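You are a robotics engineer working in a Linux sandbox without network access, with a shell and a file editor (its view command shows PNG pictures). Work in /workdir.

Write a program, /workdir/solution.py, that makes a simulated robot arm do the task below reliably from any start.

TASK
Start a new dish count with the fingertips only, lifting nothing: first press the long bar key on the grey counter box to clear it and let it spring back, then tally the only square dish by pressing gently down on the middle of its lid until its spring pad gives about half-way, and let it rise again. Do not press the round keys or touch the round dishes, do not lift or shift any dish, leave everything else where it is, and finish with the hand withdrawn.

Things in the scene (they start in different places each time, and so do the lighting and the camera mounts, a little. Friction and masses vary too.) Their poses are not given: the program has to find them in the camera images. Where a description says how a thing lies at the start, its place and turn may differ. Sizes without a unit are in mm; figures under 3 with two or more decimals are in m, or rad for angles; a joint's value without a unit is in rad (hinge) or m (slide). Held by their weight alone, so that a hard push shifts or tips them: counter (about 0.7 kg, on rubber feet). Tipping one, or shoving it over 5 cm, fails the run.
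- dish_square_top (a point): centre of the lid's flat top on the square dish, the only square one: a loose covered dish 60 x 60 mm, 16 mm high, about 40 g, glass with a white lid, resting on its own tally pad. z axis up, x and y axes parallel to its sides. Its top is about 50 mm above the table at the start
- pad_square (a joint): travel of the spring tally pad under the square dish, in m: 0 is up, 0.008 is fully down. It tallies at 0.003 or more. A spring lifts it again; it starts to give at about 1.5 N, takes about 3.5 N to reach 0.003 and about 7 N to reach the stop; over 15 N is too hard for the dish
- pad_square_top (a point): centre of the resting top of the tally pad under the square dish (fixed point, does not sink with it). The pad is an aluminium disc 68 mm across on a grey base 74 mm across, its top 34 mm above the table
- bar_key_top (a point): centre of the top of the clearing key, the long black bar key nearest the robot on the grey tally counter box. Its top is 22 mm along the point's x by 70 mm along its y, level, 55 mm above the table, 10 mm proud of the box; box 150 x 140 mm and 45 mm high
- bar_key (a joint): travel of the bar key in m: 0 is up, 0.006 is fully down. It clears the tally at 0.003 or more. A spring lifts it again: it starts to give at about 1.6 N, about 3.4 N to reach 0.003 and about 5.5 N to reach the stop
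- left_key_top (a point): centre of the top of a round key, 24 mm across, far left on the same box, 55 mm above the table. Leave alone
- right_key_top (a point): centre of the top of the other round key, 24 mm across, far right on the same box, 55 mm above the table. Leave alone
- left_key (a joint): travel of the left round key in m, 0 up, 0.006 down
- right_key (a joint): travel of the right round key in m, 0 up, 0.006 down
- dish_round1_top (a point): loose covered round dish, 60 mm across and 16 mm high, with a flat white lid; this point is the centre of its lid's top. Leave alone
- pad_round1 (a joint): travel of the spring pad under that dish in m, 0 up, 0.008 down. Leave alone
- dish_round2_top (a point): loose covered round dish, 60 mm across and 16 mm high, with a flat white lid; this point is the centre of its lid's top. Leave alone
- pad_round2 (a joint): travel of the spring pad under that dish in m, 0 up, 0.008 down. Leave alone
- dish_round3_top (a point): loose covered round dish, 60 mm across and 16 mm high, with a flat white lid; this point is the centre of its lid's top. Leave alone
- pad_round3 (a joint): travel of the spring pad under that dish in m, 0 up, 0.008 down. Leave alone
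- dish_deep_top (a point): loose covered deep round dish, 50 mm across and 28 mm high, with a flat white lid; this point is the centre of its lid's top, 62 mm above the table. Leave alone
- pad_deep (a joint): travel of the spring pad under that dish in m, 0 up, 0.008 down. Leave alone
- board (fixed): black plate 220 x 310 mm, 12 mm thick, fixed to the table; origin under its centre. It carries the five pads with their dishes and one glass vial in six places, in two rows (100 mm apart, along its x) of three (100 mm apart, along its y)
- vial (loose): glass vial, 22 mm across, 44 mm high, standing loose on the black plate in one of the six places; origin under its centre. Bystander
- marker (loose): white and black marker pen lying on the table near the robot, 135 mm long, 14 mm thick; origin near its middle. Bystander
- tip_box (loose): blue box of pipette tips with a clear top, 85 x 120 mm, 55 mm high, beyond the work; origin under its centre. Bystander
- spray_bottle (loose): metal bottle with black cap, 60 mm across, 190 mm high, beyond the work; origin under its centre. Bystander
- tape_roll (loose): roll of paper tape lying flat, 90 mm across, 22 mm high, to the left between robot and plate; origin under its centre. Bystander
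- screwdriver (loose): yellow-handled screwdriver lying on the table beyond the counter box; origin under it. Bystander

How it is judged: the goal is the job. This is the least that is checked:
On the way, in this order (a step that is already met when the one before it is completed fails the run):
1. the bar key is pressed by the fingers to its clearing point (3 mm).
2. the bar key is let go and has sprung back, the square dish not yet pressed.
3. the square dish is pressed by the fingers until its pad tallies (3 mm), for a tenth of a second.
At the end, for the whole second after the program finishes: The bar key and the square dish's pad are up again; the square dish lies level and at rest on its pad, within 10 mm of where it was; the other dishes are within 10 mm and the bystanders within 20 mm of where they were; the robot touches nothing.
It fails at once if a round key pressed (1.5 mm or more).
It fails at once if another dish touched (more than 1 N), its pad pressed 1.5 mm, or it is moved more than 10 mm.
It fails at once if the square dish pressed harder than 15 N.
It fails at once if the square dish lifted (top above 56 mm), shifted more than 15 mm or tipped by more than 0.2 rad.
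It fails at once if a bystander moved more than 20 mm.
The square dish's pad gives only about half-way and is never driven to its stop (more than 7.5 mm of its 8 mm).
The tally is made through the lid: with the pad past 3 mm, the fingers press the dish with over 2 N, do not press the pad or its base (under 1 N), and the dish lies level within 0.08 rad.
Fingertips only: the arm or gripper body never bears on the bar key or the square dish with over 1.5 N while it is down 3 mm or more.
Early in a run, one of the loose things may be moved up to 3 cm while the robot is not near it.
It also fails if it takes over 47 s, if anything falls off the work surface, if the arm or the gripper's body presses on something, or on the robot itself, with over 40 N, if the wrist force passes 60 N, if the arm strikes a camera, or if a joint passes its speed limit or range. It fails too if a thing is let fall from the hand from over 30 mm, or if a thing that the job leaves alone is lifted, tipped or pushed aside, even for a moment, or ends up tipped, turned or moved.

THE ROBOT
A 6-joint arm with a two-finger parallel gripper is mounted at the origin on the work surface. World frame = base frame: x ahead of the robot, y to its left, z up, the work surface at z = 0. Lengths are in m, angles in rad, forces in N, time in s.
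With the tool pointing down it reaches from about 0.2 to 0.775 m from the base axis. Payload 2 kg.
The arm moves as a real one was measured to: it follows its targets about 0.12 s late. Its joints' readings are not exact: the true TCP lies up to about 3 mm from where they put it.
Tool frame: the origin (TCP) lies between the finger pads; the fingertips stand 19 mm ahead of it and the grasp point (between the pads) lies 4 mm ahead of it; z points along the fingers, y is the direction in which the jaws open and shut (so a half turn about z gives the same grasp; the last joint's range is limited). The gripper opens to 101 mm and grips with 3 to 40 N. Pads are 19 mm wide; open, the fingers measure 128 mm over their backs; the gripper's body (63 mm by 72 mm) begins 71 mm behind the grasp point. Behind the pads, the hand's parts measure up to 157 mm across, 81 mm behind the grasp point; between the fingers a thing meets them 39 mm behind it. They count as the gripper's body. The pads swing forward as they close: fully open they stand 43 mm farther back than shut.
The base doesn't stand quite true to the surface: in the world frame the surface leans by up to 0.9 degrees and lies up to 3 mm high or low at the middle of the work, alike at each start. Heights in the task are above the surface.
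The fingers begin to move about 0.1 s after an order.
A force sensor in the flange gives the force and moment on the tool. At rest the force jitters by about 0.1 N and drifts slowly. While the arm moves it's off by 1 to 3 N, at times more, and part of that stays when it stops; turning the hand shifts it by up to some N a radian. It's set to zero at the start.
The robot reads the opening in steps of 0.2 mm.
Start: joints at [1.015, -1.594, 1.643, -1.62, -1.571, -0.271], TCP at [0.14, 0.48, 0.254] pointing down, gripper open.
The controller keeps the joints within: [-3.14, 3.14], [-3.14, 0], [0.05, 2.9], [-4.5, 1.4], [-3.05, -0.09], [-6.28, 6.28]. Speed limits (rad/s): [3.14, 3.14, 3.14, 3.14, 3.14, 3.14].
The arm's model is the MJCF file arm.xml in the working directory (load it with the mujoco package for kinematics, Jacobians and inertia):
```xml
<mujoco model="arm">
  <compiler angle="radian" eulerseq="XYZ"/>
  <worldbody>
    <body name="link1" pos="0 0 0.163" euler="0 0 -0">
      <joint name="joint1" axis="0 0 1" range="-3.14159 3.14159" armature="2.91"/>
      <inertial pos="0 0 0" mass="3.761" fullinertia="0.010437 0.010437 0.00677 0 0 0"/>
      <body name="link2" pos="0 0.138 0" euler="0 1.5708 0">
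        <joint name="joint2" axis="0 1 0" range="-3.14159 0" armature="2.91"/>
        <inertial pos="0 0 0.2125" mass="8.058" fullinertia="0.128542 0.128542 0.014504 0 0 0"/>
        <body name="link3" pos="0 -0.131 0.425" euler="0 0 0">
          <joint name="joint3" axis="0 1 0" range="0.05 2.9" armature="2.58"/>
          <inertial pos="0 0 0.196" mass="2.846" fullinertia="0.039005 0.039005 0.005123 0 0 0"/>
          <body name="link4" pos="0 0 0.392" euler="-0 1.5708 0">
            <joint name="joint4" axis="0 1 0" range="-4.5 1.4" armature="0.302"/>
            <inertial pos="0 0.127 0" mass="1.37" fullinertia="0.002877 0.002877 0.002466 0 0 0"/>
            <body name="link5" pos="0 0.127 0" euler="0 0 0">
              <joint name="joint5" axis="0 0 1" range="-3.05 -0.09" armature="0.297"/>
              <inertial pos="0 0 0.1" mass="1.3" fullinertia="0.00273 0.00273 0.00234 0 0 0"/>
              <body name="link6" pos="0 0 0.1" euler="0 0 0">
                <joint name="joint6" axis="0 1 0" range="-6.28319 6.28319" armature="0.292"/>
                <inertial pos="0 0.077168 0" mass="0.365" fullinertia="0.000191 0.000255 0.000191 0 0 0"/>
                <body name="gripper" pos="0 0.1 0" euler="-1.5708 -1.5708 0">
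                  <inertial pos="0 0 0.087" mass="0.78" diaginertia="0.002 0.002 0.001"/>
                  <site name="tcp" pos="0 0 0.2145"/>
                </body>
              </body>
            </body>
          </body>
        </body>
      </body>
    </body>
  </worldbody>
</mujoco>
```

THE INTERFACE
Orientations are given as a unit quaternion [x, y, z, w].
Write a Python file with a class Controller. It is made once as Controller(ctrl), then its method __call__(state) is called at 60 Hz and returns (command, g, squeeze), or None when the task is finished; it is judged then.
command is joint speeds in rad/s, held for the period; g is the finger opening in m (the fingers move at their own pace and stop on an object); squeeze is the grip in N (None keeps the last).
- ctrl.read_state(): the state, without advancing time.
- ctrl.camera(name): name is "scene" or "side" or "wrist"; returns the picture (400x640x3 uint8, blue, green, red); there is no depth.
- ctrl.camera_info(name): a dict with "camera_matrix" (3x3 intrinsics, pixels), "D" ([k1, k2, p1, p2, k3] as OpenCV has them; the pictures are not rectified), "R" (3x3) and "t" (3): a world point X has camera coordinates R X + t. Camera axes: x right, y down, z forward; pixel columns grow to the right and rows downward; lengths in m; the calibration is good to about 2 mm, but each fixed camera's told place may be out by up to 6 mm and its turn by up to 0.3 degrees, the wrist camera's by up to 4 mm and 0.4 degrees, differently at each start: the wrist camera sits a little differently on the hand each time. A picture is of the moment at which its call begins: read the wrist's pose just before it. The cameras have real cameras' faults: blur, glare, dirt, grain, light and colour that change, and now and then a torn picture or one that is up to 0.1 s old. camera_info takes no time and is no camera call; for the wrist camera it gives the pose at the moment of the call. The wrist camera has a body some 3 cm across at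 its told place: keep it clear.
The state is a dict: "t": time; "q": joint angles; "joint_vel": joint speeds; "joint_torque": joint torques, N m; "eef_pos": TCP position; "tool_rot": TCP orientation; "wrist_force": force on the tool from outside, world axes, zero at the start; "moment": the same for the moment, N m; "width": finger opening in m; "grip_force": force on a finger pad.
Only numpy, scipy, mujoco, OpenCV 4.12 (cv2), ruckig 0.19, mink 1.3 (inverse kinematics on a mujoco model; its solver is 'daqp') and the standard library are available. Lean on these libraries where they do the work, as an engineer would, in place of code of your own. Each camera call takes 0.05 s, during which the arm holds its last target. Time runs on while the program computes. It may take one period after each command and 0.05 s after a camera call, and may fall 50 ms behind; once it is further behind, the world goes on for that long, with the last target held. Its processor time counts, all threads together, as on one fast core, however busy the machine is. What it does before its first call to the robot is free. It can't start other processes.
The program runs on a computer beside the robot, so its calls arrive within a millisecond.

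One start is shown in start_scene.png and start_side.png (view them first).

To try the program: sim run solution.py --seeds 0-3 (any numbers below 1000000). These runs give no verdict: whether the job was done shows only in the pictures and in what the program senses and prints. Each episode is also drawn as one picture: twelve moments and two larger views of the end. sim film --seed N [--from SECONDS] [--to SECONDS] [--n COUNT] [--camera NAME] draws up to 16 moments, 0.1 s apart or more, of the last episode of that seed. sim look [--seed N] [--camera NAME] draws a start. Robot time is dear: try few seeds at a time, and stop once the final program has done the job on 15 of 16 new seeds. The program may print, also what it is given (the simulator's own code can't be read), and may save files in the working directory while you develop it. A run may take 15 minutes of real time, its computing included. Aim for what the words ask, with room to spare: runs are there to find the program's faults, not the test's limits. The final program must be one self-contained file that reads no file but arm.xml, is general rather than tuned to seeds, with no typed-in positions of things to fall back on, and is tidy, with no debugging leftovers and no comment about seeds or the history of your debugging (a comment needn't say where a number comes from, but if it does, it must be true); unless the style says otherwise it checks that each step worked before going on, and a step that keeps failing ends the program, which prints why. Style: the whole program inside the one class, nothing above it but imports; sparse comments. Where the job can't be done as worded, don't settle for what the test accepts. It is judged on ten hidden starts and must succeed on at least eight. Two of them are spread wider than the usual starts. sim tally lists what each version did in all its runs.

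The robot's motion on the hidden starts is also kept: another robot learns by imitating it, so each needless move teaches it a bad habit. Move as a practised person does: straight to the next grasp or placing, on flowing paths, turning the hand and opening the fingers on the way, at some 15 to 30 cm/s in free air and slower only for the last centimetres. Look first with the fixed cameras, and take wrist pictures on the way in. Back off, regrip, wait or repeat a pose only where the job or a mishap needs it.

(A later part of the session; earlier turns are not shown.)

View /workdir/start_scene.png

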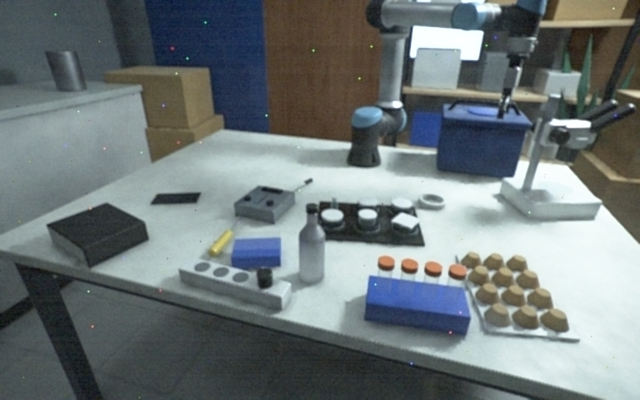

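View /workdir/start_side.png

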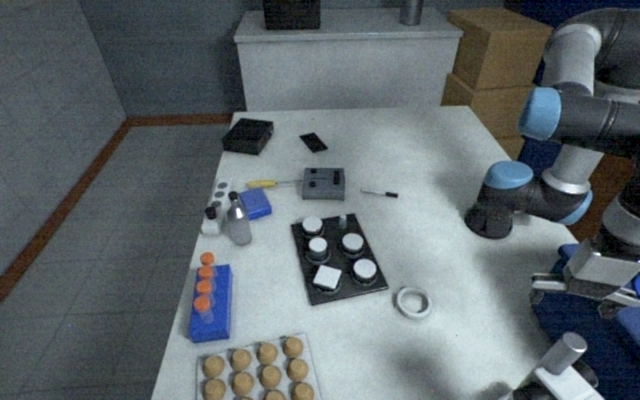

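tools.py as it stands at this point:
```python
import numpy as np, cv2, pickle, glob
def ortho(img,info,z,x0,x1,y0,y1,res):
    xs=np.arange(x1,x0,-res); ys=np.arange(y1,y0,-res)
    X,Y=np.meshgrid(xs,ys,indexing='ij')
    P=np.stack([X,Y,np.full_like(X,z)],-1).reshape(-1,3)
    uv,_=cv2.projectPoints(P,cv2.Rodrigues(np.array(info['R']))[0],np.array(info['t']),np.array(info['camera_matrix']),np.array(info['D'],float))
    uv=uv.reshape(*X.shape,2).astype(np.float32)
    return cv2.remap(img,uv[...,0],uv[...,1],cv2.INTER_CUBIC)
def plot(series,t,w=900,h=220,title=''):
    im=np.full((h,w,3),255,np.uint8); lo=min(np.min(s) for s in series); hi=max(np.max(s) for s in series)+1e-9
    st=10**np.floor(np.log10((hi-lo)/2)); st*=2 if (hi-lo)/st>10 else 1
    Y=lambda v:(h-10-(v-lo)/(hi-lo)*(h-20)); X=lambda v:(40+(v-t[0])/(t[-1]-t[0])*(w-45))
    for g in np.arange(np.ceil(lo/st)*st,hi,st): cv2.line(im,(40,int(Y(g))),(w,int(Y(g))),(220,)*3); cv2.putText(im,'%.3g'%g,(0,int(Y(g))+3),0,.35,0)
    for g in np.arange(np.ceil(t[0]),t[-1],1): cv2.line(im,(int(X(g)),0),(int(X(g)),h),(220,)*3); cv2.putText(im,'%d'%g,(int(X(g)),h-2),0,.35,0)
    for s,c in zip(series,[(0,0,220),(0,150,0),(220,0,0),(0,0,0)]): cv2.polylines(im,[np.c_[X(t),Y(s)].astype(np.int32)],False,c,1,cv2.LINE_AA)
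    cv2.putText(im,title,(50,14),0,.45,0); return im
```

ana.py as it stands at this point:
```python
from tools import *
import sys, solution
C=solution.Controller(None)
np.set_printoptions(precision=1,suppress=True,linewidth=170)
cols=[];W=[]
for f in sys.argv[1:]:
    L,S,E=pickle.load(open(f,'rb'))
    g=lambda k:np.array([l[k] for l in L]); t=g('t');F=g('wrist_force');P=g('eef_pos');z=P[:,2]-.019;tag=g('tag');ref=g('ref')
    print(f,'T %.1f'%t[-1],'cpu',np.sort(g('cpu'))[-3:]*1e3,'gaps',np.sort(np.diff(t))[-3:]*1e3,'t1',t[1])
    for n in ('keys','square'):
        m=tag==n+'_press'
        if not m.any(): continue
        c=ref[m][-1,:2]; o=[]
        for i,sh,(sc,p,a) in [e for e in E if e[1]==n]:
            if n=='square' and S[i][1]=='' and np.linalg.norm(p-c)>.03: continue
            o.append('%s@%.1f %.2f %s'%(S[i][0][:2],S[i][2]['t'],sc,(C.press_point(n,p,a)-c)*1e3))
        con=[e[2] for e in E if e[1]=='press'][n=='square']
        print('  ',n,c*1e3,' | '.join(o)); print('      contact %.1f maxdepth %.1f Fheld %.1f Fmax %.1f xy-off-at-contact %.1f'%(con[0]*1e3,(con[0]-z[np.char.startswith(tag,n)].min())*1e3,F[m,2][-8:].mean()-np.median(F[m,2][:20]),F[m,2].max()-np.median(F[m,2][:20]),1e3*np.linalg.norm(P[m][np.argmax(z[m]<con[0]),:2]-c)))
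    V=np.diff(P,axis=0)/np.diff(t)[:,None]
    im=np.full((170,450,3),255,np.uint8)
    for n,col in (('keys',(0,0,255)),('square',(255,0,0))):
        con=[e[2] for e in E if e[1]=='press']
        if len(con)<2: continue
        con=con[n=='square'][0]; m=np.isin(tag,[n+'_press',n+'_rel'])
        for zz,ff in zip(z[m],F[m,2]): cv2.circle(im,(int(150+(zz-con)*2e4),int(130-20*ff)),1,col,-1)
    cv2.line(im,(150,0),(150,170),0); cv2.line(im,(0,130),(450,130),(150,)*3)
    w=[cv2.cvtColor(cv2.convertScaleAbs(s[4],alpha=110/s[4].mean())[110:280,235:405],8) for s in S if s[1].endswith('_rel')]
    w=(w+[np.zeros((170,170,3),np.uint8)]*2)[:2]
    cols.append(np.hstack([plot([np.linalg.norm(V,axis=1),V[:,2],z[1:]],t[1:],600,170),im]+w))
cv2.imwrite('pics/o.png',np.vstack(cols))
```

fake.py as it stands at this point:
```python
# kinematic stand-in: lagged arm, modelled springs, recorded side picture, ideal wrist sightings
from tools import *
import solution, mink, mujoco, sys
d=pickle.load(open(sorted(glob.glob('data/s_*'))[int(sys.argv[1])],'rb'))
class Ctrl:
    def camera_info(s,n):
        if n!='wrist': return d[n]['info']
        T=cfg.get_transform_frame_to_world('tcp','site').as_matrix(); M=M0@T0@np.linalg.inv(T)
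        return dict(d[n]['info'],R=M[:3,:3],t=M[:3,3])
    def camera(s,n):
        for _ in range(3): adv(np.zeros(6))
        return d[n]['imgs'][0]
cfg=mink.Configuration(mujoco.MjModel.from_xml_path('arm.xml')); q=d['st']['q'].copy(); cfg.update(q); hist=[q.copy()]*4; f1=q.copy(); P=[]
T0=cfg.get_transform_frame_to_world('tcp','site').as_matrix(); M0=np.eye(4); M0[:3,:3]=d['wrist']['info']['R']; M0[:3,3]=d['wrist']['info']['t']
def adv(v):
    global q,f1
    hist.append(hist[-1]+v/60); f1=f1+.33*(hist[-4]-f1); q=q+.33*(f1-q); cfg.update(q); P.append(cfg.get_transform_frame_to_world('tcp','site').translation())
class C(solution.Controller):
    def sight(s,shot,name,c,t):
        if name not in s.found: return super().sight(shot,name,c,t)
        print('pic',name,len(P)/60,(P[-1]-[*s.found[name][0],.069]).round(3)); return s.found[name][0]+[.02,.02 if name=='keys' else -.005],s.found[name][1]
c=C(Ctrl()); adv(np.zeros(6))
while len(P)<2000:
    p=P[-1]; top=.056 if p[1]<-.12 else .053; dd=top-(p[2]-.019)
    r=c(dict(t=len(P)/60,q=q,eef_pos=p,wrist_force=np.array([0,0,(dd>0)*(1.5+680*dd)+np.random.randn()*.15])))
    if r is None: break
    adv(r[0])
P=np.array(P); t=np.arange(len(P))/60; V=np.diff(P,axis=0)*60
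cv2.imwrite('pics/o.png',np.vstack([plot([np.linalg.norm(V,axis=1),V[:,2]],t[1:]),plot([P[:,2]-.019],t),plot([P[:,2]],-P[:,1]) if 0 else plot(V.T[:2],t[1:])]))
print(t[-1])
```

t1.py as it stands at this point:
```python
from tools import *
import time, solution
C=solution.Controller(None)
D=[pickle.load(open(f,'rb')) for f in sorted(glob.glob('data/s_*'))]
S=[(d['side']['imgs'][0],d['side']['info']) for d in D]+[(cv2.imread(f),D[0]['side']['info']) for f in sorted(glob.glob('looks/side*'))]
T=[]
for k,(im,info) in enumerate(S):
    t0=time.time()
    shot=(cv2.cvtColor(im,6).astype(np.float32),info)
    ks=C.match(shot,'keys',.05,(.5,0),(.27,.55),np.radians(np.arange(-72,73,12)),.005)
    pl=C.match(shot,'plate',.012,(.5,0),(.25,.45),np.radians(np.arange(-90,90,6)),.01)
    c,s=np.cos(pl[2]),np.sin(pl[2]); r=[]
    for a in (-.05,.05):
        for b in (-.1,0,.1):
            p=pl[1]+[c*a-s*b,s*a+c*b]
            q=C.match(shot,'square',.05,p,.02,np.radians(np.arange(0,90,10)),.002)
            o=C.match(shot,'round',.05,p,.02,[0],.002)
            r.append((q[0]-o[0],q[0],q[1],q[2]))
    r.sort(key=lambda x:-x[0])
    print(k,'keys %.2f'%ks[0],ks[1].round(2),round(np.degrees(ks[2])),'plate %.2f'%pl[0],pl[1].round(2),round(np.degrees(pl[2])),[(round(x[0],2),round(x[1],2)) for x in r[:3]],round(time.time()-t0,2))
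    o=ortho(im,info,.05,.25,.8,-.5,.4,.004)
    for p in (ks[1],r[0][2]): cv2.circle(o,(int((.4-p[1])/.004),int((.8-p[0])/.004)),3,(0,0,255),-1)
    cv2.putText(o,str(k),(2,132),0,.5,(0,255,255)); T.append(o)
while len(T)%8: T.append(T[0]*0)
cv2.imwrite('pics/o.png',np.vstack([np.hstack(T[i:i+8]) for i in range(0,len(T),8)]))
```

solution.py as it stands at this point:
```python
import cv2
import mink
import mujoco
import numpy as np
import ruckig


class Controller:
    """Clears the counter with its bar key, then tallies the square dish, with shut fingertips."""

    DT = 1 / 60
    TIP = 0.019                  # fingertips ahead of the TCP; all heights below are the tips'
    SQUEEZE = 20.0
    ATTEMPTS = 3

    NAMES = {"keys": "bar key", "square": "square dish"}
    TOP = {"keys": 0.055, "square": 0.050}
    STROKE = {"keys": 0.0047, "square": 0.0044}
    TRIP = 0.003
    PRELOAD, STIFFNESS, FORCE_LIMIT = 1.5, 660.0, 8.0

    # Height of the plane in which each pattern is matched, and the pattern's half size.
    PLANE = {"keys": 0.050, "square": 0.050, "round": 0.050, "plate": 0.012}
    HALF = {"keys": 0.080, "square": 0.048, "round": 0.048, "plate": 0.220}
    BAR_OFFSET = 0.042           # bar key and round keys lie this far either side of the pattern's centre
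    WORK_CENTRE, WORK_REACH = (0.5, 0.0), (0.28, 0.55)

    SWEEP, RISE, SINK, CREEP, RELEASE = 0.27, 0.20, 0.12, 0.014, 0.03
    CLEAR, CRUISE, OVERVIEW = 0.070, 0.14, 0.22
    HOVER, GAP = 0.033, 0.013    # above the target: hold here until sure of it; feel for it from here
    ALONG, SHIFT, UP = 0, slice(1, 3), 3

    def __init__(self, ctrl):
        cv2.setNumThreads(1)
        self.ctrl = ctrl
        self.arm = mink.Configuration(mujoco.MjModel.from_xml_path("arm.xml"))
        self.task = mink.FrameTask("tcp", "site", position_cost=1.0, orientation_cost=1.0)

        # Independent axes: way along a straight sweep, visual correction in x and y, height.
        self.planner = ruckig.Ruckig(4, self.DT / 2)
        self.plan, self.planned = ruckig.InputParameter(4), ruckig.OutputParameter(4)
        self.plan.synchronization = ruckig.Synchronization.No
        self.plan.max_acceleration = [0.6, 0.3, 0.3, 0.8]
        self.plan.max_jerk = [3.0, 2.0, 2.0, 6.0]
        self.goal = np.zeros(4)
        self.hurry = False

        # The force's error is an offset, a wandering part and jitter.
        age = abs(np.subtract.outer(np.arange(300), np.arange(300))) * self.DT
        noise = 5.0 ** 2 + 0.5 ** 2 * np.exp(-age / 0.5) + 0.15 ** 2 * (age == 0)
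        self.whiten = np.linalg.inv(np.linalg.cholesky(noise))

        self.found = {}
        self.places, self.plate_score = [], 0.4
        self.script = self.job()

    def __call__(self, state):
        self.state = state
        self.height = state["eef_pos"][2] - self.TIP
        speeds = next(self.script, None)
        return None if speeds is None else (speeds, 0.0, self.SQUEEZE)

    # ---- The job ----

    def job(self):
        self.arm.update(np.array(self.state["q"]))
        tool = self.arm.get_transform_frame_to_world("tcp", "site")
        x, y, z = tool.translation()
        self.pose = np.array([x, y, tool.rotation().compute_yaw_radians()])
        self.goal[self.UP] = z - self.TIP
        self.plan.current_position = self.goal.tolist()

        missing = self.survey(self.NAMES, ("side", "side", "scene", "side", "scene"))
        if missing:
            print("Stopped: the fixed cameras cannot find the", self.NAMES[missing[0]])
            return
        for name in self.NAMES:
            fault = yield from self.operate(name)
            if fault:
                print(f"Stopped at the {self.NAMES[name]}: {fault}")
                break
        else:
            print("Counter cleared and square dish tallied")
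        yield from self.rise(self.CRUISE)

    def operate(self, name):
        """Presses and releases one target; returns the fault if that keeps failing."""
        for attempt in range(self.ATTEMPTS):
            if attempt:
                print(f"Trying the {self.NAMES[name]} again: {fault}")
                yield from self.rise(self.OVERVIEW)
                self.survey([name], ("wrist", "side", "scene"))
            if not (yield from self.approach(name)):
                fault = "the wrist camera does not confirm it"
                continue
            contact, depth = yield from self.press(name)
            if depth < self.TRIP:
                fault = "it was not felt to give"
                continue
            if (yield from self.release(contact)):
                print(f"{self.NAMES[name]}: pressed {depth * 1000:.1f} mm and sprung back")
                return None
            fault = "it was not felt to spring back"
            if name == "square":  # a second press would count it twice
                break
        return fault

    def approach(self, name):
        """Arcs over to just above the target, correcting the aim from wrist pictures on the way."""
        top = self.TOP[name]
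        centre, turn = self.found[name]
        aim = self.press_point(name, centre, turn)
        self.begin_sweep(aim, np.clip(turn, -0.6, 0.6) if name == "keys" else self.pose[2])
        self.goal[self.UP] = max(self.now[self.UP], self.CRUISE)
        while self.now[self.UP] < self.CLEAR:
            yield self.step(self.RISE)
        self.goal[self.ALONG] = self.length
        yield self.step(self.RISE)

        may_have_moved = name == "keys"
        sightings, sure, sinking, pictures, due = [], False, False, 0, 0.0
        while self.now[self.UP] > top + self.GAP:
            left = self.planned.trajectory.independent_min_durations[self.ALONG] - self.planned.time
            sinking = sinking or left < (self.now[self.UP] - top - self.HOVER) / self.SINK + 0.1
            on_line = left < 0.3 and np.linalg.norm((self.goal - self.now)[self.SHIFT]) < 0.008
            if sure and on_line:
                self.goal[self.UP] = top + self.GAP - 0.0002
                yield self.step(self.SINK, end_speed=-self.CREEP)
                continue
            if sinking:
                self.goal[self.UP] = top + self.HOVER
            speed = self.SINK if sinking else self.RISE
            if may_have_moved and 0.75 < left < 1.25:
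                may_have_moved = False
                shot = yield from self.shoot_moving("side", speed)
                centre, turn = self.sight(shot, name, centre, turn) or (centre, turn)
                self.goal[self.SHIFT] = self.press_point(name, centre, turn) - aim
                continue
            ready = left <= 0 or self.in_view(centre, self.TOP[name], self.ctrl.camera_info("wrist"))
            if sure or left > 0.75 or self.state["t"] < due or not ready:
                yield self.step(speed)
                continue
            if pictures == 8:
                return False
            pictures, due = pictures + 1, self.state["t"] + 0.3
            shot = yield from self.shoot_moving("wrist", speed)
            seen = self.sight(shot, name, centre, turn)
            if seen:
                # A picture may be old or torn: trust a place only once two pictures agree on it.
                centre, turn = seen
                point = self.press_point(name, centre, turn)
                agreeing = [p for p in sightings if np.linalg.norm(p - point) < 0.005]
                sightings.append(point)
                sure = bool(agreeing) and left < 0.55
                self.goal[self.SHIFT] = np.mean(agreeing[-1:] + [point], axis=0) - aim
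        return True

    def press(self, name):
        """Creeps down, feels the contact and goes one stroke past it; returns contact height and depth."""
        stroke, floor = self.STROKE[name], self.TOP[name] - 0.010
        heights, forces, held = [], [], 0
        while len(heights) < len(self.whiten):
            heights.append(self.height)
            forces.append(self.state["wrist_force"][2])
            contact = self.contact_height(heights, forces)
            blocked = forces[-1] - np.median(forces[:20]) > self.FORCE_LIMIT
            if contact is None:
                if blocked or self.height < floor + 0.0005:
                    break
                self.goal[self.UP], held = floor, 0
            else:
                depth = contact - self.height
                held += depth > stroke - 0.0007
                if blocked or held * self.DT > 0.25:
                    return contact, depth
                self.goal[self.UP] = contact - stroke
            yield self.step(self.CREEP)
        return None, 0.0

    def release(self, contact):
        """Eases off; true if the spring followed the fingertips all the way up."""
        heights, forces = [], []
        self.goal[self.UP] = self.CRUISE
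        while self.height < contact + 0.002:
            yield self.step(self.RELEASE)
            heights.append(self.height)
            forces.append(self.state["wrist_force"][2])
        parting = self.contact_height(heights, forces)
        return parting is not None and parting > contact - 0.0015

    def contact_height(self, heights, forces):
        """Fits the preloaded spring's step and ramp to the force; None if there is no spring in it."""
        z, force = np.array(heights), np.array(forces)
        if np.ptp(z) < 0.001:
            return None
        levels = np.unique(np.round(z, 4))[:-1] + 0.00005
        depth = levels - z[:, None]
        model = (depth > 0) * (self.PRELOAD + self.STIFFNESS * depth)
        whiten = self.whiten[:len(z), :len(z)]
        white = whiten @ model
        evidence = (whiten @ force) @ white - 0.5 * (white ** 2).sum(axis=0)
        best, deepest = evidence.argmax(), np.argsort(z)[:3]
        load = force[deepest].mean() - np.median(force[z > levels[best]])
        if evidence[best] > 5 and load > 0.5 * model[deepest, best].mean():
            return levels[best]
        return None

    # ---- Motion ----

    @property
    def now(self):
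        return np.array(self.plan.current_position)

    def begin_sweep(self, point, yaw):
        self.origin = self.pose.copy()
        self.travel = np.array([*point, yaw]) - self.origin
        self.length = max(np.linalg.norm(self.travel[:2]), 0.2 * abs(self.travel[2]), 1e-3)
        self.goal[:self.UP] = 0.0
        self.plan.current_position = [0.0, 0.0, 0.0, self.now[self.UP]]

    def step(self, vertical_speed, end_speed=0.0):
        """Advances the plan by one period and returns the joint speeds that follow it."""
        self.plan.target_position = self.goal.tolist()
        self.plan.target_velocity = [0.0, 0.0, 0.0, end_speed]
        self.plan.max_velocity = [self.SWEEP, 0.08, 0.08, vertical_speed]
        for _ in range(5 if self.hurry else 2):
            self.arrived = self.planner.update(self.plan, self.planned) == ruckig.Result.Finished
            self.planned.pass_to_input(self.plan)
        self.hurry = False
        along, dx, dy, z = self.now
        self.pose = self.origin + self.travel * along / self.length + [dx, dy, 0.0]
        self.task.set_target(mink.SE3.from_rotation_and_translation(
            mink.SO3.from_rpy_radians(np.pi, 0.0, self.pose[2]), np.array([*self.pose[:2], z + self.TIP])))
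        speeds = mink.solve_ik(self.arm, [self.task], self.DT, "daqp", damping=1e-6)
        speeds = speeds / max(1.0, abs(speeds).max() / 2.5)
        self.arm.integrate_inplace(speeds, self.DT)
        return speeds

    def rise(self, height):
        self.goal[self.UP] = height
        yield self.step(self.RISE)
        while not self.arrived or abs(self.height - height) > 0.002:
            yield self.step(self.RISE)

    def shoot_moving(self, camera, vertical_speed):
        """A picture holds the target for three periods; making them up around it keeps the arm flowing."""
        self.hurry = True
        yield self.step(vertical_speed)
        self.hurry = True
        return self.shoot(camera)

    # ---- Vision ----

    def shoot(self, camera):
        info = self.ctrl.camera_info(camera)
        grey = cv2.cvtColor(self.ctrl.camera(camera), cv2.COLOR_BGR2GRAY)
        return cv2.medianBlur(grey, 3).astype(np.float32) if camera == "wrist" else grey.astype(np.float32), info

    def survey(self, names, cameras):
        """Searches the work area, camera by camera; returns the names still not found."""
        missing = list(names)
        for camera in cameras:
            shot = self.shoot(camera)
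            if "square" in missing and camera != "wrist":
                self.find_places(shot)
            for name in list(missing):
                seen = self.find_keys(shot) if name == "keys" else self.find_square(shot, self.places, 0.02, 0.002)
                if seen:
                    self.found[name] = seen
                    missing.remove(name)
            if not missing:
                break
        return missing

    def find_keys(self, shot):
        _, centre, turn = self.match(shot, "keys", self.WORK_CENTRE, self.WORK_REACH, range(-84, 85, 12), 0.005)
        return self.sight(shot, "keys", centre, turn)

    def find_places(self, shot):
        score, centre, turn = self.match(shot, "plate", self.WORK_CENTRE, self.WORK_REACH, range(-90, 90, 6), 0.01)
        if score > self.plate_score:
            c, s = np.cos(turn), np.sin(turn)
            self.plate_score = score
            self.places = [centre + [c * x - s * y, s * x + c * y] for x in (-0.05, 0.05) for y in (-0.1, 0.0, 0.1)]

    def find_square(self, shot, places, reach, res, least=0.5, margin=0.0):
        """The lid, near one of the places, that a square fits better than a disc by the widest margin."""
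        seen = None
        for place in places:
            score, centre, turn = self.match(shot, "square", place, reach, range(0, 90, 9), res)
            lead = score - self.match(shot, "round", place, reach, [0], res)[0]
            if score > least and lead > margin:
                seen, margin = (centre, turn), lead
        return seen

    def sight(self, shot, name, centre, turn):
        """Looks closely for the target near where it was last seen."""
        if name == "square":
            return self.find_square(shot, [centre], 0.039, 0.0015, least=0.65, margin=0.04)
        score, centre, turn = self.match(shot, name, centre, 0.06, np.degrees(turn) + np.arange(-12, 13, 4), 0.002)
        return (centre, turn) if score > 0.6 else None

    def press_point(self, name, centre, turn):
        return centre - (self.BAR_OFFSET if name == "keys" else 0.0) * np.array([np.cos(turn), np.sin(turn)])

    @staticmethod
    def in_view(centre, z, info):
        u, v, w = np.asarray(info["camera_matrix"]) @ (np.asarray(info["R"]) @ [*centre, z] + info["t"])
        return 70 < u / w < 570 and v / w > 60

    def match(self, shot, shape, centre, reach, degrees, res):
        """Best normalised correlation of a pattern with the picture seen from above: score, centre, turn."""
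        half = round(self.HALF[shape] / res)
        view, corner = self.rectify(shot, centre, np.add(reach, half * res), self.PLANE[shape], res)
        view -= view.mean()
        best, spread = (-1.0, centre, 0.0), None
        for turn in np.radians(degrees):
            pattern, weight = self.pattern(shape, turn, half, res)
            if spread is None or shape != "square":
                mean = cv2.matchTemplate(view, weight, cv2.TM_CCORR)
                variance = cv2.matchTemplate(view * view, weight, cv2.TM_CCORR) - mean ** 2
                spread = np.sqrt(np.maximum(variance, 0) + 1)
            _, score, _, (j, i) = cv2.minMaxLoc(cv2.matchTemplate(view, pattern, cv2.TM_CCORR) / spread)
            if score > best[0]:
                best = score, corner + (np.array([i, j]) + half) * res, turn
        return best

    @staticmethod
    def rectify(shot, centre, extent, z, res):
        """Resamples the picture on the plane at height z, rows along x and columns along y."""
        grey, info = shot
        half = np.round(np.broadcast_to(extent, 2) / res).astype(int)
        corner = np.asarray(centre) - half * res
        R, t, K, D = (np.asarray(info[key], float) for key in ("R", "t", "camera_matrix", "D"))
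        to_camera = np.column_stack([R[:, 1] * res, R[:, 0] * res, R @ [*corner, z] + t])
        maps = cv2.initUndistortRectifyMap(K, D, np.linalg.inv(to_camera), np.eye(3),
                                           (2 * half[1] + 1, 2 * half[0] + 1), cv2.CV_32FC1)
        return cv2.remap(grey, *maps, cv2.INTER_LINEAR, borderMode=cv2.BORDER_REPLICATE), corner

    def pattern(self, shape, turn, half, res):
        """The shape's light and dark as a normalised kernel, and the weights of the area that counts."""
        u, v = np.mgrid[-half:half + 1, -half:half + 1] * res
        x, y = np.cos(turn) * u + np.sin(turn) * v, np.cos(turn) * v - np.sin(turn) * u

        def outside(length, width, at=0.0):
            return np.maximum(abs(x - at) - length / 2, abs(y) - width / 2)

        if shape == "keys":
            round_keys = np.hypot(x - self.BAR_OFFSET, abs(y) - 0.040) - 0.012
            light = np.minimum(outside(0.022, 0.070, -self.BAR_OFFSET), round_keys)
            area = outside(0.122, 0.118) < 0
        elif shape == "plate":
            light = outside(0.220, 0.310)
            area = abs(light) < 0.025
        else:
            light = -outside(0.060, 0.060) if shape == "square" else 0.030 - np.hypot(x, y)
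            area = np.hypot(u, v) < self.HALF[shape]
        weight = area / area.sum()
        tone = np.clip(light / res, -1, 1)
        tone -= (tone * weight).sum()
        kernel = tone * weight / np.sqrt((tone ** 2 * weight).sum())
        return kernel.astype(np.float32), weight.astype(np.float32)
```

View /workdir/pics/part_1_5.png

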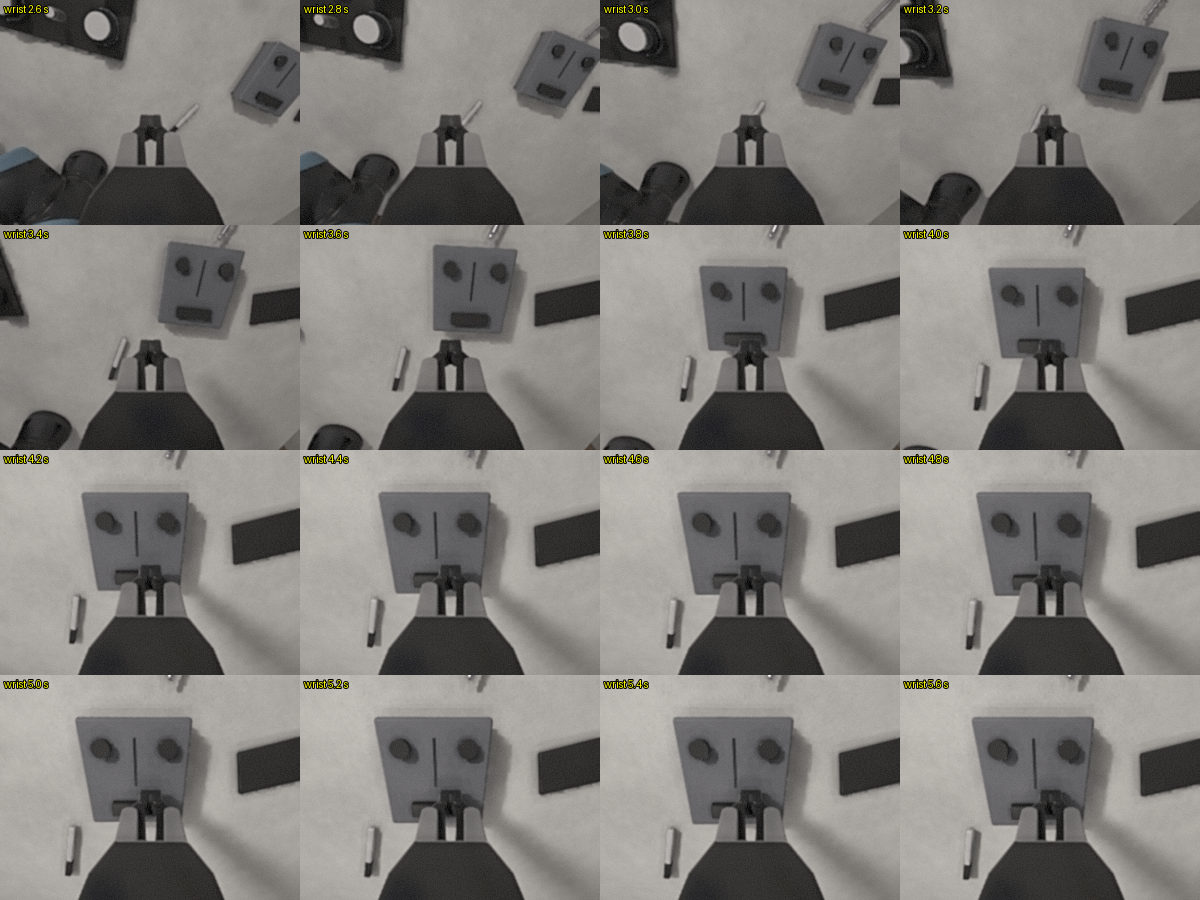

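```bash
cd /workdir; python - <<'E'
s=open('solution.py').read()
def rep(a,b):
    global s
    assert s.count(a)==1,a
    s=s.replace(a,b)
rep('HALF = {"keys": 0.080,','HALF = {"keys": 0.070,')
rep('''            area = outside(0.122, 0.118) < 0
''','')
rep('''            area = abs(light) < 0.025
''','')
rep('''            area = np.hypot(u, v) < self.HALF[shape]
''','''        area = abs(light) < 0.025 if shape == "plate" else np.hypot(u, v) < self.HALF[shape]
''')
rep('shape != "square"','shape == "plate"')
open('cand.py','w').write(s)
E
cat > t4.py <<'E'
from tools import *
import solution,cand,time
np.set_printoptions(precision=1,suppress=True,linewidth=170)
Cs=[solution.Controller(None),cand.Controller(None)]
for f in sorted(glob.glob('data/[er]_*')):
    D=pickle.load(open(f,'rb')); L,S=D[:2]; print(f)
    r=[l['ref'] for l in L if l['tag']=='keys_press'][-1]; c=r[:2]; a=r[3] if 'e_' in f else r[2]
    for s in S:
        if not s[1].startswith('keys'): continue
        im=s[4] if s[4].ndim==2 else cv2.medianBlur(cv2.cvtColor(s[4],6),3); o=[]
        for C in Cs:
            t0=time.time();sc,p,t=C.match((im.astype(np.float32),s[3]),'keys',c+[.04,0],.06,np.degrees(a)+np.arange(-12,13,4),.002); o.append('%.2f %s %d (%.0fms)'%(sc,(C.press_point('keys',p,t)-c)*1e3,np.degrees(t-a),1e3*(time.time()-t0)))
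        print('  ',s[0],s[1],'%.3f'%(s[2]['eef_pos'][2]-.074),*o,sep='\t')
E
python t4.py
```

```text
data/e_16530287.pkl
  	wrist	keys_go	0.180	0.84 [-2.6 -0.9] 0 (78ms)	0.85 [-2.6 -0.9] 0 (34ms)
  	wrist	keys_down	0.120	0.83 [-2.6 -0.9] 0 (60ms)	0.84 [-2.6 -0.9] 0 (28ms)
  	wrist	keys_down	0.090	0.83 [-2.6 -0.9] 0 (59ms)	0.83 [-2.6 -0.9] 0 (32ms)
  	wrist	keys_down	0.060	0.81 [-2.6 -0.9] 0 (60ms)	0.75 [-2.6 -0.9] 0 (34ms)
  	wrist	keys_down	0.039	0.78 [-2.6 -0.9] 0 (67ms)	0.73 [-2.6 -0.9] 0 (35ms)
  	wrist	keys_down	0.024	0.78 [-2.6 -0.9] 0 (63ms)	0.73 [-2.6 -0.9] 0 (29ms)
  	wrist	keys_wait	0.013	0.79 [-2.6 -0.9] 0 (59ms)	0.74 [-2.6 -0.9] 0 (30ms)
  	wrist	keys_hold	-0.006	0.78 [-0.6 -0.9] 0 (61ms)	0.71 [-2.6 -0.9] 0 (33ms)
data/e_16532827.pkl
  	wrist	keys_go	0.180	0.80 [-5.5 -0.6] 0 (38ms)	0.79 [-5.5 -0.6] 0 (19ms)
  	wrist	keys_down	0.120	0.78 [-7.5 -0.6] 0 (37ms)	0.75 [-7.5 -0.6] 0 (17ms)
  	wrist	keys_down	0.090	0.77 [-7.5 -0.6] 0 (37ms)	0.73 [-7.5 -0.6] 0 (19ms)
  	wrist	keys_down	0.060	0.76 [-1.5  1.4] 0 (38ms)	0.70 [-5.5 -0.6] 0 (18ms)
  	wrist	keys_down	0.039	0.74 [-3.5  1.4] 0 (35ms)	0.70 [-5.5 -0.6] 0 (18ms)
  	wrist	keys_down	0.024	0.75 [-1.5  1.4] 0 (42ms)	0.69 [-3.5  1.4] 0 (22ms)
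  	wrist	keys_wait	0.013	0.75 [-5.5 -0.6] 0 (34ms)	0.68 [-3.5  1.4] 0 (16ms)
  	wrist	keys_hold	-0.004	0.77 [-3.5  1.4] 0 (36ms)	0.71 [-5.5  1.4] 0 (17ms)
data/r_217021424.pkl
  	side	keys_go	0.180	0.89 [ 6.9 -7.3] 0 (32ms)	0.85 [ 6.9 -7.3] 0 (15ms)
  	wrist	keys_go	0.139	0.88 [0.9 0.7] 0 (31ms)	0.88 [-1.1 -1.3] 0 (17ms)
  	wrist	keys_go	0.103	0.87 [-1.1 -1.3] 0 (33ms)	0.88 [-1.1 -1.3] 0 (16ms)
  	wrist	keys_rel	-0.004	0.76 [0.9 0.7] 0 (40ms)	0.69 [0.9 0.7] 0 (18ms)
data/r_217021918.pkl
  	side	keys_go	0.180	0.89 [10.  16.7] -3 (40ms)	0.87 [10.  18.7] -3 (18ms)
  	wrist	keys_go	0.119	0.78 [-1.6 -1.7] 0 (31ms)	0.82 [2.  2.7] -3 (15ms)
  	wrist	keys_go	0.083	0.84 [-1.6  0.3] 0 (39ms)	0.85 [-1.6  0.3] 0 (18ms)
  	wrist	keys_rel	-0.004	0.75 [0.4 2.3] 0 (32ms)	0.68 [-1.6  0.3] 0 (18ms)
data/r_217022341.pkl
  	side	keys_go	0.180	0.87 [0.9 6.7] 0 (36ms)	0.84 [ 1.6 11.6] -4 (16ms)
  	wrist	keys_go	0.141	0.87 [0.9 0.7] 0 (35ms)	0.88 [0.9 0.7] 0 (18ms)
  	wrist	keys_go	0.105	0.84 [0.9 0.7] 0 (40ms)	0.85 [-1.1 -1.3] 0 (20ms)
  	wrist	keys_rel	-0.004	0.76 [0.9 0.7] 0 (44ms)	0.68 [0.9 0.7] 0 (19ms)
data/r_217042964.pkl
  	side	keys_go	0.180	0.88 [26.4  2.2] 0 (47ms)	0.84 [24.4  2.2] 0 (23ms)
  	wrist	keys_go	0.141	0.83 [24.4 -9.8] 0 (45ms)	0.83 [24.4 -7.8] 0 (23ms)
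  	wrist	keys_go	0.105	0.84 [ 24.4 -11.8] 0 (37ms)	0.84 [ 24.4 -11.8] 0 (16ms)
  	wrist	keys_rel	-0.010	0.50 [4.4 2.2] 0 (39ms)	0.48 [4.4 2.2] 0 (18ms)
  	wrist	keys_go	0.165	0.81 [0.4 0.2] 0 (35ms)	0.81 [0.4 0.2] 0 (20ms)
  	wrist	keys_go	0.156	0.81 [0.4 0.2] 0 (41ms)	0.81 [-1.6  0.2] 0 (18ms)
  	wrist	keys_rel	-0.004	0.74 [0.4 2.2] 0 (40ms)	0.69 [-1.6  0.2] 0 (23ms)
```

```bash
cd /workdir; cp cand.py solution.py; python - <<'E'
s=open('solution.py').read()
def rep(a,b):
    global s
    assert s.count(a)==1,a
    s=s.replace(a,b)
rep('''    SWEEP, RISE,''','''    GRIPPER_OUTLINE = ((292, 206), (348, 206), (354, 234), (380, 242), (394, 306), (452, 399),
                       (188, 399), (246, 306), (260, 242), (286, 234))  # shut, in wrist pixels

    SWEEP, RISE,''')
rep('''        return cv2.medianBlur(grey, 3).astype(np.float32) if camera == "wrist" else grey.astype(np.float32), info
''','''        usable = np.ones_like(grey)
        if camera == "wrist":
            grey = cv2.medianBlur(grey, 3)
            cv2.fillPoly(usable, [np.int32(self.GRIPPER_OUTLINE)], 0)
        return np.float32([grey, usable]), info
''')
a=s.index("        view, corner = self.rectify"); b=s.index("            if score > best[0]:")
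s=s[:a]+'''        (view, usable), corner = self.rectify(shot, centre, np.add(reach, half * res), self.PLANE[shape], res)
        view = (view - view.mean()) * usable
        best, spread = (-1.0, centre, 0.0), None

        def slide(image, kernel):
            return cv2.matchTemplate(image, kernel, cv2.TM_CCORR)

        for turn in np.radians(degrees):
            pattern, weight = self.pattern(shape, turn, half, res)
            if spread is None or shape == "plate":  # the other shapes' areas are discs
                total = slide(view, weight)
                mean = total / np.maximum(slide(usable, weight), 0.1)
                spread = np.sqrt(np.maximum(slide(view * view, weight) - total * mean, 0) + 1)
            scores = slide(view, pattern)
            if not usable.all():
                scores -= mean * slide(usable, pattern)
            _, score, _, (j, i) = cv2.minMaxLoc(scores / spread)
'''+s[b:]
rep("        grey, info = shot\n","        (grey, usable), info = shot\n")
rep("        return cv2.remap(grey, *maps, cv2.INTER_LINEAR, borderMode=cv2.BORDER_REPLICATE), corner",
"        view = cv2.remap(grey, *maps, cv2.INTER_LINEAR, borderMode=cv2.BORDER_REPLICATE)\n        return (view, cv2.remap(usable, *maps, cv2.INTER_NEAREST)), corner")
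rep("least=0.65, margin=0.04","least=0.55, margin=0.04")
rep("return (centre, turn) if score > 0.6","return (centre, turn) if score > 0.55")
rep("self.TOP[name] - 0.010","self.TOP[name] - 0.008")

a=s.index("    def approach("); b=s.index("    def press(")
s=s[:a]+'''    def approach(self, name):
        """Arcs over to just above the target, correcting the aim from pictures taken on the way."""
        top = self.TOP[name]
        yaw = np.clip(self.found[name][1], -0.6, 0.6) if name == "keys" else self.pose[2]
        self.begin_sweep(self.press_point(name), yaw)
        self.goal[self.UP] = max(self.now[self.UP], self.CRUISE)
        while self.now[self.UP] < self.CLEAR:
            yield self.step(self.RISE)
        self.goal[self.ALONG] = self.length
        yield self.step(self.RISE)

        glance, sinking, sure = name == "keys", False, False
        sightings, pictures, due = [], 0, 0.0
        while self.now[self.UP] > top + self.GAP:
            left = self.planned.trajectory.independent_min_durations[self.ALONG] - self.planned.time
            sinking = sinking or left < (self.now[self.UP] - top - self.HOVER) / self.SINK + 0.1
            speed = self.SINK if sinking else self.RISE
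            if sinking:
                self.goal[self.UP] = top + self.HOVER

            if sure and left < 0.3 and np.linalg.norm((self.goal - self.now)[self.SHIFT]) < 0.008:
                self.goal[self.UP] = top + self.GAP - 0.0002
                yield self.step(speed, end_speed=-self.CREEP)
            elif glance and 0.75 < left < 1.25:  # the counter is loose and may have been moved
                glance = False
                if self.update(name, (yield from self.shoot_moving("side", speed))):
                    self.aim_at(self.press_point(name))
            elif not sure and left < 0.75 and self.state["t"] >= due and (left <= 0 or self.in_view(name)):
                if pictures == 8:
                    return False
                pictures, due = pictures + 1, self.state["t"] + 0.3
                if self.update(name, (yield from self.shoot_moving("wrist", speed))):
                    # A picture may be old or torn: trust a place only once two pictures agree on it.
                    point = self.press_point(name)
                    agreeing = [p for p in sightings if np.linalg.norm(p - point) < 0.005]
                    sightings.append(point)
                    sure = bool(agreeing)
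                    self.aim_at(np.mean(agreeing[-1:] + [point], axis=0))
            else:
                yield self.step(speed)
        return name != "keys" or (yield from self.check_aim(name))

    def check_aim(self, name):
        """A last look from fingertip range; slides over if the target has moved meanwhile."""
        for _ in range(4):
            if self.update(name, self.shoot("wrist")):
                if np.linalg.norm(self.press_point(name) - self.aim) < 0.007:
                    return True
                self.aim_at(self.press_point(name))
            yield from self.settle(self.TOP[name] + self.GAP)
        return False

'''+s[b:]
s=s.replace("self.rise(","self.settle(")
a=s.index("    def rise("); b=s.index("    def shoot_moving(")
s=s[:a]+'''    def settle(self, height):
        """Goes to a height over the point aimed at and lets the arm catch up."""
        self.goal[self.UP] = height
        yield self.step(self.RISE)
        while not self.arrived or abs(self.state["joint_vel"]).max() > 0.05:
            yield self.step(self.RISE)

'''+s[b:]
rep('''        self.plan.current_position = [0.0, 0.0, 0.0, self.now[self.UP]]
''','''        self.plan.current_position = [0.0, 0.0, 0.0, self.now[self.UP]]
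        self.aim_at(point)

    def aim_at(self, point):
        self.aim = point
        self.goal[self.SHIFT] = point - (self.origin + self.travel)[:2]
''')
rep('''    def press_point(self, name, centre, turn):
''','''    def update(self, name, shot):
        seen = self.sight(shot, name, *self.found[name])
        if seen:
            self.found[name] = seen
        return bool(seen)

    def press_point(self, name):
        centre, turn = self.found[name]
''')
rep('''    @staticmethod
    def in_view(centre, z, info):
        u, v, w = np.asarray(info["camera_matrix"]) @ (np.asarray(info["R"]) @ [*centre, z] + info["t"])
''','''    def in_view(self, name):
        info, point = self.ctrl.camera_info("wrist"), [*self.found[name][0], self.TOP[name]]
        u, v, w = np.asarray(info["camera_matrix"]) @ (np.asarray(info["R"]) @ point + info["t"])
''')
rep('''        self.travel = np.array([*point, yaw]) - self.origin
''','''        self.travel = np.array([*point, yaw]) - self.origin
''')
open('solution.py','w').write(s)

s=open('wrap.txt').read()
s=s.replace("r[0].astype(np.uint8)","r[0][0].astype(np.uint8)").replace("def rise","def settle").replace("s.tag='rise'; yield from Base.rise(s,h)","\n        if h>.1: s.tag='rise'\n        yield from Base.settle(s,h)")
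open('wrap.txt','w').write(s)
s=open('ana.py').read()
s=s.replace("C.press_point(n,p,a)","p-(n=='keys')*.042*np.array([np.cos(a),np.sin(a)])").replace("[e[2] for e in E if e[1]=='press']","[e[2] for e in E if e[1]=='press' and e[2][0]]")
open('ana.py','w').write(s)
s=open('fake.py').read()
s=s.replace("q=q,","q=q,joint_vel=(f1-q)*20,").replace("return s.found[name][0]+[.02,.02 if name=='keys' else -.005],","return G.setdefault(name,s.found[name][0])+[.02,.02 if name=='keys' else -.005]+(name=='keys' and len(P)>215 and len(sys.argv)>2)*np.array([-.025,.01]),").replace("class C(","G={}\nclass C(")
open('fake.py','w').write(s)
E
cat > t4.py <<'E'
from tools import *
import solution,time
np.set_printoptions(precision=1,suppress=True,linewidth=170)
class K:
    def camera_info(s,n): return s.i
    def camera(s,n): return s.m if s.m.ndim==3 else cv2.cvtColor(s.m,8)
k=K(); C=solution.Controller(k)
for f in sorted(glob.glob('data/[er]_*')):
    D=pickle.load(open(f,'rb')); L,S=D[:2]; print(f)
    for n in ('keys','square'):
      r=[l['ref'] for l in L if l['tag']==n+'_press'][-1]; c=r[:2]; a=r[3] if 'e_' in f else r[2]; o=[]
      for s in S:
        if not s[1].startswith(n): continue
        k.i,k.m=s[3],s[4]; shot=C.shoot(s[0]); t0=time.time()
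        if n=='keys':
            sc,p,t=C.match(shot,n,c+[.04,0],.06,np.degrees(a)+np.arange(-12,13,4),.002); C.found[n]=p,t; x=''
        else:
            sc,p,t=C.match(shot,n,c,.039,range(0,90,9),.0015); C.found[n]=p,t; x='lead %.2f'%(sc-C.match(shot,'round',c,.039,[0],.0015)[0])
        o.append('h%.0f %.2f %s %s'%((s[2]['eef_pos'][2]-.072)*1e3,sc,(C.press_point(n)-c)*1e3,x))
      print('  ',n,' | '.join(o),'%.0fms'%(1e3*(time.time()-t0)))
D=[pickle.load(open(f,'rb')) for f in sorted(glob.glob('data/s_*'))]
S=[(d[n]['imgs'][0],d[n]['info']) for n in ('scene','side') for d in D]+[(cv2.imread(f),D[0]['side']['info']) for f in sorted(glob.glob('looks/side*'))]
T=[]
for j,(k.m,k.i) in enumerate(S):
    C.found={};C.places=[];C.plate_score=.4; t0=time.time(); m=C.survey(C.NAMES,['side'])
    if m or j<8: print(j,m,C.plate_score,time.time()-t0)
    o=ortho(k.m,k.i,.05,.25,.8,-.5,.4,.004)
    for n in C.found: p=C.press_point(n); cv2.circle(o,(int((.4-p[1])/.004),int((.8-p[0])/.004)),2,(0,0,255),-1)
    T.append(o)
cv2.imwrite('pics/o2.png',np.vstack([np.hstack(T[i:i+8]) for i in range(0,len(T),8)]))
E
python t4.py; python fake.py 0 late
```

View /workdir/pics/o2.png

```text
data/e_16530287.pkl
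   keys h182 0.85 [-2.6 -0.9]  | h122 0.84 [-2.6 -0.9]  | h92 0.83 [-2.6 -0.9]  | h62 0.83 [-2.6 -0.9]  | h41 0.78 [-0.6 -0.9]  | h26 0.72 [-0.6 -0.9]  | h15 0.70 [-0.6 -0.9]  | h-4 0.62 [-0.6 -0.9]  66ms
   square h137 0.98 [ 0. -0.] lead 0.15 | h117 0.97 [ 0. -0.] lead 0.15 | h87 0.91 [ 0. -0.] lead 0.13 | h57 0.85 [ 0. -0.] lead 0.07 | h36 0.80 [ 1.5 -0. ] lead 0.07 | h21 0.75 [ 0. -0.] lead 0.08 | h10 0.72 [ 1.5 -0. ] lead 0.09 | h-5 0.68 [ 3. -0.] lead 0.08 65ms
data/e_16532827.pkl
   keys h182 0.79 [-5.5 -0.6]  | h122 0.80 [-7.5 -0.6]  | h92 0.79 [-5.5 -0.6]  | h62 0.76 [0.5 1.4]  | h41 0.69 [0.5 1.4]  | h26 0.66 [0.5 1.4]  | h15 0.65 [0.5 1.4]  | h-2 0.58 [-3.5  1.4]  51ms
   square h137 0.97 [0. 0.] lead 0.15 | h117 0.97 [0. 0.] lead 0.15 | h87 0.91 [0. 0.] lead 0.14 | h57 0.87 [0. 0.] lead 0.08 | h36 0.82 [0. 0.] lead 0.07 | h21 0.78 [1.5 0. ] lead 0.07 | h10 0.74 [1.5 0. ] lead 0.07 | h-3 0.71 [3. 0.] lead 0.03 73ms
data/r_217021424.pkl
   keys h182 0.85 [ 6.9 -7.3]  | h141 0.88 [-1.1 -1.3]  | h105 0.88 [-1.1 -1.3]  | h-2 0.63 [ 0.9 -1.3]  67ms
   square h87 0.88 [0. 0.] lead 0.10 | h87 0.89 [0. 0.] lead 0.11 | h-3 0.69 [ 3.  -1.5] lead 0.08 64ms
data/r_217021918.pkl
   keys h182 0.87 [10.  18.7]  | h121 0.83 [-1.6  0.3]  | h85 0.85 [-1.6  0.3]  | h-2 0.58 [ 0.4 -1.7]  55ms
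   square h87 0.66 [0. 0.] lead 0.07 | h87 0.77 [0. 0.] lead 0.08 | h-2 0.60 [ 3.  -1.5] lead 0.05 74ms
data/r_217022341.pkl
   keys h182 0.84 [ 1.6 11.6]  | h143 0.88 [0.9 0.7]  | h107 0.85 [-1.1 -1.3]  | h-2 0.61 [ 0.9 -1.3]  57ms
   square h87 0.95 [0.  1.5] lead 0.13 | h87 0.96 [0. 0.] lead 0.14 | h-5 0.68 [ 3.  -1.5] lead 0.09 65ms
data/r_217042964.pkl
   keys h182 0.84 [24.4  2.2]  | h143 0.83 [24.4 -7.8]  | h107 0.84 [ 24.4 -11.8]  | h-8 0.47 [0.1 5.1]  | h167 0.81 [0.4 0.2]  | h158 0.81 [-1.6 -1.8]  | h-2 0.60 [2.4 0.2]  54ms
   square h87 0.96 [0. 0.] lead 0.14 | h87 0.96 [0. 0.] lead 0.14 | h-4 0.69 [3.  1.5] lead 0.07 71ms
0 ['square'] 0.5870958566665649 0.276782751083374
1 [] 0.8158147931098938 0.26511430740356445
2 ['square'] 0.7484027743339539 0.2504720687866211
3 [] 0.7770103812217712 0.2610599994659424
4 [] 0.8234660625457764 0.27891111373901367
5 [] 0.714108943939209 0.2777245044708252
6 [] 0.7968862652778625 0.27901172637939453
7 [] 0.82110595703125 0.26036787033081055
pic keys 2.45 [-0.148  0.259  0.185]
pic keys 3.1333333333333333 [-0.07   0.092  0.118]
pic keys 3.433333333333333 [-0.042  0.037  0.082]
pic keys 4.016666666666667 [-0.036  0.022  0.02 ]
pic keys 4.816666666666666 [-0.035  0.022  0.018]
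bar key: pressed 4.7 mm and sprung back
pic square 8.666666666666666 [-0.014 -0.124  0.09 ]
pic square 8.966666666666667 [-0.022 -0.044  0.089]
square dish: pressed 4.4 mm and sprung back
Counter cleared and square dish tallied
12.216666666666667
```

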